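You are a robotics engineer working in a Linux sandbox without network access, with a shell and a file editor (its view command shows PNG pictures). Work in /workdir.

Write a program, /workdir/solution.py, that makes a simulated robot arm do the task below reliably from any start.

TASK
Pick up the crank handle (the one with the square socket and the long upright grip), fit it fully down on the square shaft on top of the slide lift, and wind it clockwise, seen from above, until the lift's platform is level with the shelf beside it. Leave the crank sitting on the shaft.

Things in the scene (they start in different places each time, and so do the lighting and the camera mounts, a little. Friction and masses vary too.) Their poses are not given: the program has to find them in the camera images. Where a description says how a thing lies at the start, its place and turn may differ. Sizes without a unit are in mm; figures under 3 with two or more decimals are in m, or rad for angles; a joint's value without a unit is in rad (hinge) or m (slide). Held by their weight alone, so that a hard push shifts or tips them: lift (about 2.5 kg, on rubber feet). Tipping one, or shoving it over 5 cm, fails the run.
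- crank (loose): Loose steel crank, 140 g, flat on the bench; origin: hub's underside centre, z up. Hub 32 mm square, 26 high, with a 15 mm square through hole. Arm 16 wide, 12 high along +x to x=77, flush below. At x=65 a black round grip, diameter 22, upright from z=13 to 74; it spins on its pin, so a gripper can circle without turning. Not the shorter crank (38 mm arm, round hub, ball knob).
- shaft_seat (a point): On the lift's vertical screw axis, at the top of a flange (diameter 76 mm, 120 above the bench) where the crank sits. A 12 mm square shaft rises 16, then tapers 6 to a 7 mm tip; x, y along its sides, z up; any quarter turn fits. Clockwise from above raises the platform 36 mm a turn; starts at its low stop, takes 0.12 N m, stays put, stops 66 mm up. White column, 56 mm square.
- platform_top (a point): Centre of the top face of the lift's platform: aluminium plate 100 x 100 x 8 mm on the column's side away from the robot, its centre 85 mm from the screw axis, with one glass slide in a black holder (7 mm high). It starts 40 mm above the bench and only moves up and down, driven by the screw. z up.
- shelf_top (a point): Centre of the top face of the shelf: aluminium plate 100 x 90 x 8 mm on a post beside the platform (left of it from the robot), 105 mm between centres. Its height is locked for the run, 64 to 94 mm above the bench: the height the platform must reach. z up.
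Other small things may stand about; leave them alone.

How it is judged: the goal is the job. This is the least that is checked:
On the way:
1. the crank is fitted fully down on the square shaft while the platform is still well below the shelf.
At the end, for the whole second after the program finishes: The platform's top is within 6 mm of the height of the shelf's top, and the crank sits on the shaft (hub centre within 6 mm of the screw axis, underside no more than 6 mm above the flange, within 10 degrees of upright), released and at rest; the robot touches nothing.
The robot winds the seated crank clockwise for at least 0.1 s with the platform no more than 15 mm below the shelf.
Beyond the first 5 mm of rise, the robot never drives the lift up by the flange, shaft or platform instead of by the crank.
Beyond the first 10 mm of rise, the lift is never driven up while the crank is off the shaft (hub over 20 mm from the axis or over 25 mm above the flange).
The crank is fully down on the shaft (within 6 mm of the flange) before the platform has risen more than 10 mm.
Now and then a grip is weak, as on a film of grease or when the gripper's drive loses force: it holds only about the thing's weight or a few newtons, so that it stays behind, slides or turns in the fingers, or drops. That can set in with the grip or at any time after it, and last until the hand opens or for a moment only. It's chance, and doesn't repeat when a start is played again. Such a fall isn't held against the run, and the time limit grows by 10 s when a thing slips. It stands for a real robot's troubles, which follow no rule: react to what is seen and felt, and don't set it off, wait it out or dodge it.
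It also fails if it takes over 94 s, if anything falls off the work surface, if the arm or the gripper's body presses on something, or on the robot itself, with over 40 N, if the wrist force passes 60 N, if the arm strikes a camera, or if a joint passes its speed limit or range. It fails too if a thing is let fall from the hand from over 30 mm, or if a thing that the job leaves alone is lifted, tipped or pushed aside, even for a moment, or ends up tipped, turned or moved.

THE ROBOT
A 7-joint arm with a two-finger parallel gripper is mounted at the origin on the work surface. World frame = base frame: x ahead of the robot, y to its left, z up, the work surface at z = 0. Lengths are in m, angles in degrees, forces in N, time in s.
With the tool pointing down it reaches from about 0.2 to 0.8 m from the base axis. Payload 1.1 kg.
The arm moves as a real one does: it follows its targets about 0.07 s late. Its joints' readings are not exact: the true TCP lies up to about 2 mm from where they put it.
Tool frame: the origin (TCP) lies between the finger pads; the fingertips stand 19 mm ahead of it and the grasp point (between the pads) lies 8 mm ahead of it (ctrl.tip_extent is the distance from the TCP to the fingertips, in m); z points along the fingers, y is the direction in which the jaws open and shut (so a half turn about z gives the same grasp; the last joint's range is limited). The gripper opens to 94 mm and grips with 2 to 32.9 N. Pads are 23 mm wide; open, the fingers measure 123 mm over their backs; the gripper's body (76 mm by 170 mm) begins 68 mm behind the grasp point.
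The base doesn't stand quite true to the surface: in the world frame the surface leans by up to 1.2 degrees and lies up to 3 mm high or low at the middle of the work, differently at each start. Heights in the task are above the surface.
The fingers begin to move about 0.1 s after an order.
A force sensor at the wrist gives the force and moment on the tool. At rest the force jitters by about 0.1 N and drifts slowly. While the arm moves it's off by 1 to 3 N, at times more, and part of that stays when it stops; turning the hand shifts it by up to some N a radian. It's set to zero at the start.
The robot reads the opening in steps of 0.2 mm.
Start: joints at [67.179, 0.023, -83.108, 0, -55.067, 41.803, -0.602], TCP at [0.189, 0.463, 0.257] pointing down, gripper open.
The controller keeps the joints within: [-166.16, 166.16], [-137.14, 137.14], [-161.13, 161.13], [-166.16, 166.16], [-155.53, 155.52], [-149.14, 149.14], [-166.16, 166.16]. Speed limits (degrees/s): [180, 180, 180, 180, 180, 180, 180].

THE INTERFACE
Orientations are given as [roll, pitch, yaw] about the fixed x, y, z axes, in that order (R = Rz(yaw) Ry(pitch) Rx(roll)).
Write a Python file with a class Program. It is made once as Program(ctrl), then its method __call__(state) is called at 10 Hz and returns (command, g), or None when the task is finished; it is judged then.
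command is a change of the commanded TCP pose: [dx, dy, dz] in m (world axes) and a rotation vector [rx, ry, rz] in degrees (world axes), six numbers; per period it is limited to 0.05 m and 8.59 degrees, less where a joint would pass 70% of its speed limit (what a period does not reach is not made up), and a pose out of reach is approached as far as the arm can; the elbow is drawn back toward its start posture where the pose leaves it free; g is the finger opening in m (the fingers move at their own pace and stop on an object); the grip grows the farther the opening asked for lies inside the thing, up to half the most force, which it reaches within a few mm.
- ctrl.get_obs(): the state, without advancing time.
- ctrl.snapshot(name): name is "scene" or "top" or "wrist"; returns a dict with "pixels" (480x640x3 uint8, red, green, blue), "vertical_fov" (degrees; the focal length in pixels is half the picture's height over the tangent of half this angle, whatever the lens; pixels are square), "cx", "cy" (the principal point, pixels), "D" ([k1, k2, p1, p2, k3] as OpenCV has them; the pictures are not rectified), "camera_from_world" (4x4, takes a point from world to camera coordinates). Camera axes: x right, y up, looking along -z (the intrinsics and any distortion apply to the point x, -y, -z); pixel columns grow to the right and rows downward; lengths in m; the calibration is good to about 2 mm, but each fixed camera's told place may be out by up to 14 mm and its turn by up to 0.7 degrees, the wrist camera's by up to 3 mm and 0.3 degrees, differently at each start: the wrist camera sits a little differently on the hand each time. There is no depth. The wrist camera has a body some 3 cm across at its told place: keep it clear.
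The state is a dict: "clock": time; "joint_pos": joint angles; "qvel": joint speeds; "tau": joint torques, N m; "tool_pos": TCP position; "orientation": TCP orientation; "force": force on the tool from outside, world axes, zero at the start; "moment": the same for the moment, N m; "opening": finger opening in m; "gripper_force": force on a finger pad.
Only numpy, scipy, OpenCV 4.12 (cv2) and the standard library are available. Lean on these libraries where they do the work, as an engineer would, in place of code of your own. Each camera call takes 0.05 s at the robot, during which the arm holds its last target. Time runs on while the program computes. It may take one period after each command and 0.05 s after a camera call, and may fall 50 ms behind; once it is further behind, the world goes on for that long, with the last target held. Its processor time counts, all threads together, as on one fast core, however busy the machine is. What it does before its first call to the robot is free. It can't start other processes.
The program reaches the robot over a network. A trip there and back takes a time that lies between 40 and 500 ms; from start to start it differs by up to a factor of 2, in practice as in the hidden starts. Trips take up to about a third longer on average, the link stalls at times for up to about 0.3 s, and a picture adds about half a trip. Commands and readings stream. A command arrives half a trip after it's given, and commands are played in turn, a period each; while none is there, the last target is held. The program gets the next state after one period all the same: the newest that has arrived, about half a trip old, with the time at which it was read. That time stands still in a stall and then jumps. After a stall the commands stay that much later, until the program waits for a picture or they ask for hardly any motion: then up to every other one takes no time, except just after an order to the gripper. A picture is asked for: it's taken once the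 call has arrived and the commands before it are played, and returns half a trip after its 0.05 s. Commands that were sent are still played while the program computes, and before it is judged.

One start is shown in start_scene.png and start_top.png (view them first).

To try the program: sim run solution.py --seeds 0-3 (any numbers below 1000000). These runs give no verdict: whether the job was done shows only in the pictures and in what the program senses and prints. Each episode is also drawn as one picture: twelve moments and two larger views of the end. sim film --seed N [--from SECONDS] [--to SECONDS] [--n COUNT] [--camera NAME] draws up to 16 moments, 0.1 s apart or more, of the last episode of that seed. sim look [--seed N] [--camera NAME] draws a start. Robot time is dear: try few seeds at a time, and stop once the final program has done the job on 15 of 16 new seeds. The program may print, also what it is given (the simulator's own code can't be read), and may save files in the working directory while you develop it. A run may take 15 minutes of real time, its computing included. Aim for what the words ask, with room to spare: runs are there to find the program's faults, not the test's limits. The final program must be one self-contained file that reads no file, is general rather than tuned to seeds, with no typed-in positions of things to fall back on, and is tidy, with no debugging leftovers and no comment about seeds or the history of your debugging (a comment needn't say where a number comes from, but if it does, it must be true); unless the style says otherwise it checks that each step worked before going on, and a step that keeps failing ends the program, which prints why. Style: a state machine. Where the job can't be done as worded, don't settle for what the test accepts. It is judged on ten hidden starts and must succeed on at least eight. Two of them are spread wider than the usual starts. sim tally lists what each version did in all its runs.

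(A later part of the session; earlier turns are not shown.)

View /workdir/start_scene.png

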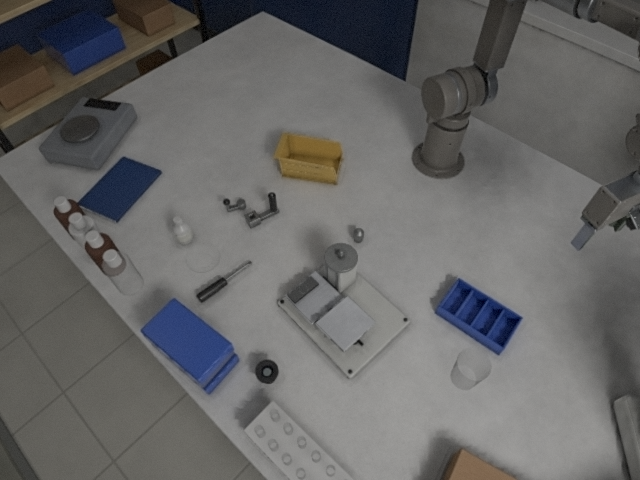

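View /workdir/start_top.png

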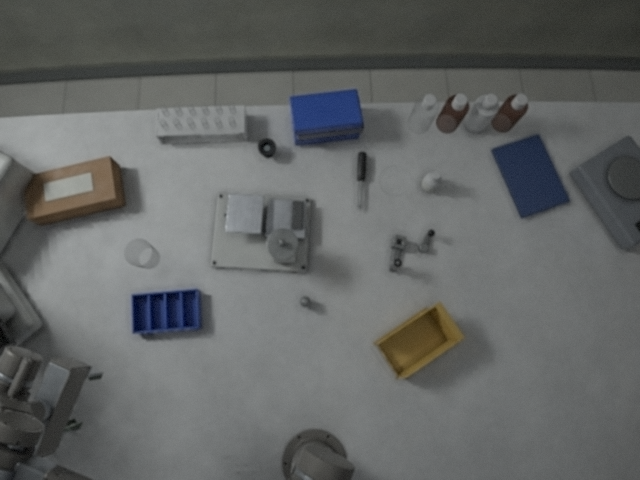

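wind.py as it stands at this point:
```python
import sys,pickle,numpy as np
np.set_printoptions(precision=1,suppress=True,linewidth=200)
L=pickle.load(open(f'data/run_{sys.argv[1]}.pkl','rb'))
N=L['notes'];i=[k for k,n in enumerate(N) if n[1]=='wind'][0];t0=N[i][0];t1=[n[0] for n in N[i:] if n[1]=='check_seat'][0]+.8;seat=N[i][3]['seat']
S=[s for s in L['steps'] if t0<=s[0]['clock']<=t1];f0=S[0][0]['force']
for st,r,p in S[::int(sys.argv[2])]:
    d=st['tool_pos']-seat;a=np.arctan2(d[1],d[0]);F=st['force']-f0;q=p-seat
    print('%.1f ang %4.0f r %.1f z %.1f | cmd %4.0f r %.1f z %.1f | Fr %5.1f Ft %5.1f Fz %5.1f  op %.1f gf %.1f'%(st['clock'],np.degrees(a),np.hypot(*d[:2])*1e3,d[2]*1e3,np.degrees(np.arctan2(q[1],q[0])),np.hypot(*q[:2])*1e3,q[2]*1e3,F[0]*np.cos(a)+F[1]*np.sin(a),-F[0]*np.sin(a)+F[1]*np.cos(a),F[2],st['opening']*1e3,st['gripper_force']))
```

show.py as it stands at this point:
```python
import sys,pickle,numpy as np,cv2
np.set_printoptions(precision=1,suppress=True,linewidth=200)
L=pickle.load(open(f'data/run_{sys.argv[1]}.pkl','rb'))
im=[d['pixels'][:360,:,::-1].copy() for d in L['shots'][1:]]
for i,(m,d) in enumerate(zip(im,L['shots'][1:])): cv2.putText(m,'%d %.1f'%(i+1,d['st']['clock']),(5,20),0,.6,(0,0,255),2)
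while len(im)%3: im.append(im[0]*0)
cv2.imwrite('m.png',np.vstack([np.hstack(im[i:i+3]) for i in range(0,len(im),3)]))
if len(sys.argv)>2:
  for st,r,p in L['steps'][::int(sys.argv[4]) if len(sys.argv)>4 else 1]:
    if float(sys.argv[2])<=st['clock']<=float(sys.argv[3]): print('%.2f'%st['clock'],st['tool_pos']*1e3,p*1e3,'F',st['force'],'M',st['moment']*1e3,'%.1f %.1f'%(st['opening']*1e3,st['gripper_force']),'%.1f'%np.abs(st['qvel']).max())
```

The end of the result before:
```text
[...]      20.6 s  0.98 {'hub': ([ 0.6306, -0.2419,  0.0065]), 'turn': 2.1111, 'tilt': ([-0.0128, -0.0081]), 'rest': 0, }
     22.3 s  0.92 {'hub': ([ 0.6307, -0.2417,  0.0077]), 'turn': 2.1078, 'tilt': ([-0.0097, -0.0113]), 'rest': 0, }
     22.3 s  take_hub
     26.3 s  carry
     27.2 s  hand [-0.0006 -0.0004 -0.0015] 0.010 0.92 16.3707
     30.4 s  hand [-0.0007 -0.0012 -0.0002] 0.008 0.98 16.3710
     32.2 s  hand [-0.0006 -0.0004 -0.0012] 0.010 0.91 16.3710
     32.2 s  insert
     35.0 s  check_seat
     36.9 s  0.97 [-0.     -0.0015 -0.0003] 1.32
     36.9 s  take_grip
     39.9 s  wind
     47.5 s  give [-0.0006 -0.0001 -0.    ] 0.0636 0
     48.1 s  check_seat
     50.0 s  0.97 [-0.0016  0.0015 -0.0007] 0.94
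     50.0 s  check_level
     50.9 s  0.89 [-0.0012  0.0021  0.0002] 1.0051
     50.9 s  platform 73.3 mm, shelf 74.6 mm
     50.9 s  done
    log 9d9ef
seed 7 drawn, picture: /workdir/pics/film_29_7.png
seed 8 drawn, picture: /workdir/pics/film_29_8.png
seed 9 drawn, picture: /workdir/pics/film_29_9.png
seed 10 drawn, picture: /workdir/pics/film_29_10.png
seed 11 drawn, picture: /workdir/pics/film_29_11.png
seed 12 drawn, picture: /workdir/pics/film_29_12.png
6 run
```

```bash
cd /workdir; python3 wind.py 81fa1 3; python3 show.py cfb2d 14.7 16.5;  python3 show.py 9d9ef 16.5 19; sim film --seed 12 --from 17.4 --to 19 --n 16 --camera wrist
```

View /workdir/pics/film_29_12.png

```text
30.2 ang  -77 r 66.2 z 55.5 | cmd  -78 r 64.5 z 55.4 | Fr   0.0 Ft   0.0 Fz   0.0  op 21.6 gf 16.4
30.5 ang  -77 r 66.2 z 55.5 | cmd  -86 r 64.5 z 55.5 | Fr  -0.0 Ft  -0.1 Fz   0.2  op 21.6 gf 16.4
30.8 ang  -79 r 65.3 z 54.6 | cmd -102 r 64.5 z 56.2 | Fr   0.8 Ft   1.4 Fz   7.2  op 21.6 gf 16.4
31.1 ang  -91 r 65.2 z 55.2 | cmd -119 r 64.6 z 56.9 | Fr   3.6 Ft   1.6 Fz   7.7  op 21.6 gf 16.4
31.4 ang -109 r 65.0 z 55.7 | cmd -137 r 64.9 z 57.5 | Fr   5.8 Ft   2.1 Fz   6.4  op 21.6 gf 16.4
31.7 ang -127 r 64.6 z 55.9 | cmd -155 r 65.1 z 57.8 | Fr   4.3 Ft   2.1 Fz   5.2  op 21.6 gf 16.4
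32.0 ang -146 r 64.3 z 56.1 | cmd -173 r 65.3 z 58.0 | Fr   2.7 Ft   2.7 Fz   4.6  op 21.6 gf 16.4
32.3 ang -165 r 64.2 z 56.1 | cmd  169 r 65.2 z 57.9 | Fr   1.8 Ft   2.3 Fz   2.1  op 21.6 gf 16.4
32.6 ang  177 r 66.1 z 56.2 | cmd  151 r 64.8 z 57.4 | Fr  -5.4 Ft   1.9 Fz  -4.0  op 21.6 gf 16.4
32.9 ang  161 r 67.8 z 56.3 | cmd  133 r 64.4 z 56.7 | Fr  -4.1 Ft   3.1 Fz  -4.3  op 21.6 gf 16.5
33.2 ang  142 r 67.1 z 56.7 | cmd  115 r 64.3 z 56.2 | Fr   2.5 Ft   2.4 Fz  -1.7  op 21.6 gf 16.5
33.5 ang  123 r 66.6 z 56.8 | cmd   97 r 64.5 z 55.8 | Fr   3.5 Ft   2.7 Fz  -1.1  op 21.6 gf 16.5
33.8 ang  104 r 66.2 z 56.6 | cmd   79 r 64.7 z 55.5 | Fr   1.4 Ft   2.6 Fz  -0.8  op 21.6 gf 16.5
34.1 ang   89 r 67.1 z 54.9 | cmd   61 r 64.3 z 55.1 | Fr  -8.0 Ft   2.8 Fz  -2.9  op 21.6 gf 16.5
34.4 ang   73 r 66.3 z 54.5 | cmd   43 r 63.8 z 54.9 | Fr  -6.3 Ft   3.1 Fz  -2.2  op 21.6 gf 16.5
34.7 ang   55 r 65.3 z 54.5 | cmd   25 r 63.7 z 54.9 | Fr  -5.2 Ft   2.2 Fz  -1.1  op 21.6 gf 16.5
35.0 ang   38 r 64.3 z 54.6 | cmd    7 r 63.6 z 55.0 | Fr  -4.7 Ft   2.4 Fz  -2.5  op 21.6 gf 16.5
35.3 ang   19 r 63.3 z 54.8 | cmd  -12 r 63.7 z 55.2 | Fr  -4.4 Ft   3.8 Fz  -2.3  op 21.6 gf 16.4
35.6 ang    1 r 64.2 z 54.6 | cmd  -30 r 63.7 z 55.5 | Fr  -6.1 Ft   2.4 Fz  -2.0  op 21.6 gf 16.5
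35.9 ang  -16 r 64.1 z 54.6 | cmd  -48 r 63.6 z 55.9 | Fr  -6.7 Ft   3.8 Fz  -1.7  op 21.6 gf 16.5
36.2 ang  -33 r 63.5 z 55.4 | cmd  -66 r 63.8 z 56.2 | Fr  -3.9 Ft   3.0 Fz  -2.5  op 21.6 gf 16.4
36.5 ang  -49 r 63.2 z 56.4 | cmd  -83 r 64.1 z 56.3 | Fr  -1.7 Ft   1.7 Fz  -4.5  op 21.6 gf 16.4
36.8 ang  -73 r 63.4 z 57.1 | cmd -101 r 64.3 z 56.3 | Fr  -3.4 Ft   3.2 Fz  -5.1  op 21.6 gf 16.4
37.1 ang  -91 r 64.0 z 57.3 | cmd -119 r 64.2 z 56.1 | Fr  -7.3 Ft   2.6 Fz  -6.4  op 21.6 gf 16.4
37.4 ang -106 r 68.4 z 57.5 | cmd -136 r 64.0 z 55.8 | Fr  -4.9 Ft   2.4 Fz  -5.3  op 21.6 gf 16.4
37.7 ang -123 r 68.8 z 57.7 | cmd -154 r 64.0 z 55.6 | Fr   2.7 Ft   2.1 Fz  -1.0  op 21.6 gf 16.4
38.0 ang -142 r 68.9 z 57.5 | cmd -171 r 64.5 z 55.5 | Fr   7.7 Ft   2.8 Fz   2.9  op 21.6 gf 16.4
38.3 ang -159 r 68.9 z 57.2 | cmd  171 r 64.7 z 55.4 | Fr   6.4 Ft   2.5 Fz   3.4  op 21.6 gf 16.4
38.6 ang -175 r 68.7 z 57.1 | cmd  159 r 64.7 z 55.2 | Fr   1.0 Ft   2.9 Fz  -0.6  op 21.6 gf 16.5
38.9 ang  167 r 67.9 z 56.2 | cmd  154 r 64.9 z 55.2 | Fr   5.2 Ft   2.5 Fz   2.8  op 21.6 gf 16.5
39.2 ang  157 r 67.3 z 56.0 | cmd  156 r 65.2 z 55.3 | Fr   4.3 Ft   2.2 Fz   1.9  op 21.6 gf 16.5
39.5 ang  155 r 67.1 z 56.0 | cmd  161 r 65.6 z 55.5 | Fr   4.3 Ft   1.9 Fz   1.9  op 21.6 gf 16.5
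39.8 ang  155 r 67.1 z 56.0 | cmd  161 r 65.6 z 55.5 | Fr   4.1 Ft   1.9 Fz   1.3  op 21.6 gf 16.5
40.1 ang  157 r 65.4 z 56.5 | cmd  161 r 65.6 z 55.5 | Fr   0.3 Ft   0.7 Fz   0.3  op 32.7 gf 0.2
40.4 ang  159 r 64.4 z 56.6 | cmd  161 r 65.6 z 82.7 | Fr   0.1 Ft  -0.1 Fz   0.2  op 45.9 gf 0.0
40.7 ang  161 r 68.0 z 59.0 | cmd  161 r 65.6 z 110.0 | Fr  -0.1 Ft   0.2 Fz  -1.8  op 45.9 gf 0.0
41.0 ang  160 r 65.5 z 101.2 | cmd  125 r 77.8 z 110.0 | Fr  -0.4 Ft   0.5 Fz   0.5  op 45.9 gf 0.0
14.73 [590.7 -31.9  27.5] [590.5 -32.   26.7] F [ 1.8  1.3 -0.2] M [  9.4 -14.4 -25.9] 45.9 0.0 0.2
14.82 [590.7 -31.9  27.5] [590.5 -32.   26.7] F [ 1.7  1.4 -0.3] M [ 12.  -15.  -25.2] 45.9 0.0 0.1
14.93 [590.7 -31.9  27.5] [590.5 -32.   26.7] F [ 1.7  1.3 -0.3] M [  3.5 -15.1 -27.7] 45.9 0.0 0.1
15.03 [590.7 -31.9  27.5] [590.5 -32.   26.7] F [ 1.7  1.4 -0.3] M [ 11.5 -15.  -33. ] 37.8 0.0 0.2
15.13 [590.8 -31.9  27.5] [590.5 -32.   26.7] F [ 1.8  1.3 -0.1] M [ 35.  -10.1 -28.9] 31.9 16.4 0.1
15.23 [590.8 -31.9  27.5] [590.5 -32.   30. ] F [ 1.7  1.2 -0. ] M [ 26.6  -4.3 -24.6] 31.9 16.4 0.1
15.32 [590.8 -31.9  27.5] [590.5 -32.   36.7] F [ 1.8  1.2 -0.1] M [ 16.6 -16.1 -33.3] 32.1 4.2 0.1
15.43 [590.8 -31.9  27.5] [590.5 -32.   43.4] F [ 1.7  1.4 -0.1] M [ 23.4 -27.2 -22.9] 32.1 3.8 0.1
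15.52 [590.8 -31.9  27.5] [590.5 -32.   46.7] F [ 1.7  1.2 -0.1] M [ 15.5 -18.3 -26.7] 32.1 3.8 0.1
15.63 [590.5 -31.9  27.5] [590.5 -32.   46.7] F [3.  1.3 0.4] M [ -16.6 -143.7  -23.4] 32.1 3.8 2.6
15.73 [586.4 -31.7  30.1] [590.5 -32.   46.7] F [ 1.5  0.7 -1.3] M [  4.3  -8.6 -26.9] 32.1 3.8 5.1
15.83 [587.2 -31.7  38.3] [590.5 -32.   50.7] F [ 1.1  0.4 -0.5] M [ 28.9  10.5 -31.8] 31.9 3.8 5.3
16.31 [590.1 -31.9  46.7] [590.5 -32.   58.7] F [ 1.5  1.3 -0.5] M [ 13.7 -19.5 -29.3] 24.9 0.0 0.1
16.41 [590.2 -31.9  46.8] [590.5 -32.   70.7] F [ 1.3  1.2 -0.6] M [  5.9 -10.8 -29.7] 24.9 0.0 0.8
16.50 [590.4 -31.9  48.2] [590.5 -32.   86.6] F [ 1.3  1.6 -0.9] M [  9.2 -21.1 -26.9] 24.9 0.0 2.5
16.52 [ 627.3 -233.4   32.8] [ 626.7 -234.3   32.1] F [-0.6 -0.1  0.2] M [  0.3 -35.2   6.4] 31.9 16.4 0.1
16.61 [ 627.3 -233.4   32.8] [ 626.7 -234.3   35.4] F [-0.7 -0.1  0.3] M [ 13.  -36.3  14.1] 31.9 16.4 0.1
16.73 [ 627.4 -233.4   32.8] [ 626.7 -234.3   42.1] F [-0.5 -0.   0.4] M [30.4  7.1  8. ] 31.9 16.4 0.2
16.82 [ 627.4 -233.5   32.8] [ 626.7 -234.3   48.7] F [-0.9  0.   0.6] M [35.  20.1  1.3] 31.9 16.4 0.1
16.93 [ 627.4 -233.4   32.8] [ 626.7 -234.3   52.1] F [ 0.  -0.4  0.4] M [ -24.3 -108.9   -5.6] 31.9 16.4 0.8
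17.02 [ 626.5 -233.1   32.8] [ 626.7 -234.3   52.1] F [ 0.6 -0.6  4.1] M [ -45.  -292.6  -10.2] 31.9 16.4 2.9
17.12 [ 622.2 -231.5   35.2] [ 626.7 -234.3   52.1] F [-1.1  0.1 -2.6] M [ 0.2 14.9  5.3] 31.9 16.4 4.2
17.23 [ 624.  -232.2   43.6] [ 626.7 -234.3   55.8] F [-0.1  0.7 -1.4] M [-37.7 -50.8  13.5] 31.9 16.4 4.7
17.68 [ 626.6 -233.1   52. ] [ 626.7 -234.3   63.2] F [-0.5 -0.1 -1.5] M [-25.1 -51.5   3.3] 31.9 16.4 0.2
17.77 [ 626.6 -233.2   52.3] [ 626.7 -234.3   74.4] F [-0.6 -0.1 -1.6] M [-26.7 -38.2  -3.2] 31.9 16.4 0.2
17.88 [ 626.6 -233.1   53.5] [ 626.7 -234.3   89.3] F [-1.  -0.3 -2.2] M [ -9.9 -49.  -16.5] 31.9 16.4 2.3
17.98 [ 626.6 -233.1   58.6] [ 626.7 -234.3  108. ] F [-0.  -0.6 -0.7] M [-25.8 -31.6  -3.2] 31.9 16.4 4.4
18.07 [ 626.8 -233.2   68. ] [ 626.7 -234.3  126.6] F [-1.1  0.2 -0.9] M [  6.1 -12.5  13.9] 31.9 12.0 7.1
18.17 [ 627.2 -233.4   79.9] [ 626.7 -234.3  126.6] F [ 0.2 -0.9 -0.5] M [  5.4 -23.1   6.6] 26.9 0.0 9.6
18.27 [ 627.3 -233.4   97.9] [ 626.7 -234.3  126.6] F [ 0.8  0.6 -0.5] M [ -3.9 -30.6  17.1] 25.1 0.0 12.6
18.36 [ 627.5 -233.5  113.8] [ 626.7 -234.3  130.4] F [-0.   0.6  0.1] M [  7.  -12.1 -10.4] 24.9 0.0 13.2
18.81 [ 628.9 -234.1  132. ] [ 626.7 -234.3  138. ] F [0.  0.2 0.3] M [ 33.5 -24.9   6.9] 24.9 0.0 0.6
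18.92 [ 628.6 -234.8  132. ] [ 626.7 -234.3  149.4] F [-0.2 -0.4  0.7] M [ 12.4 -26.3 -10.4] 24.9 0.0 0.4
picture: /workdir/pics/part_1_12.png
```

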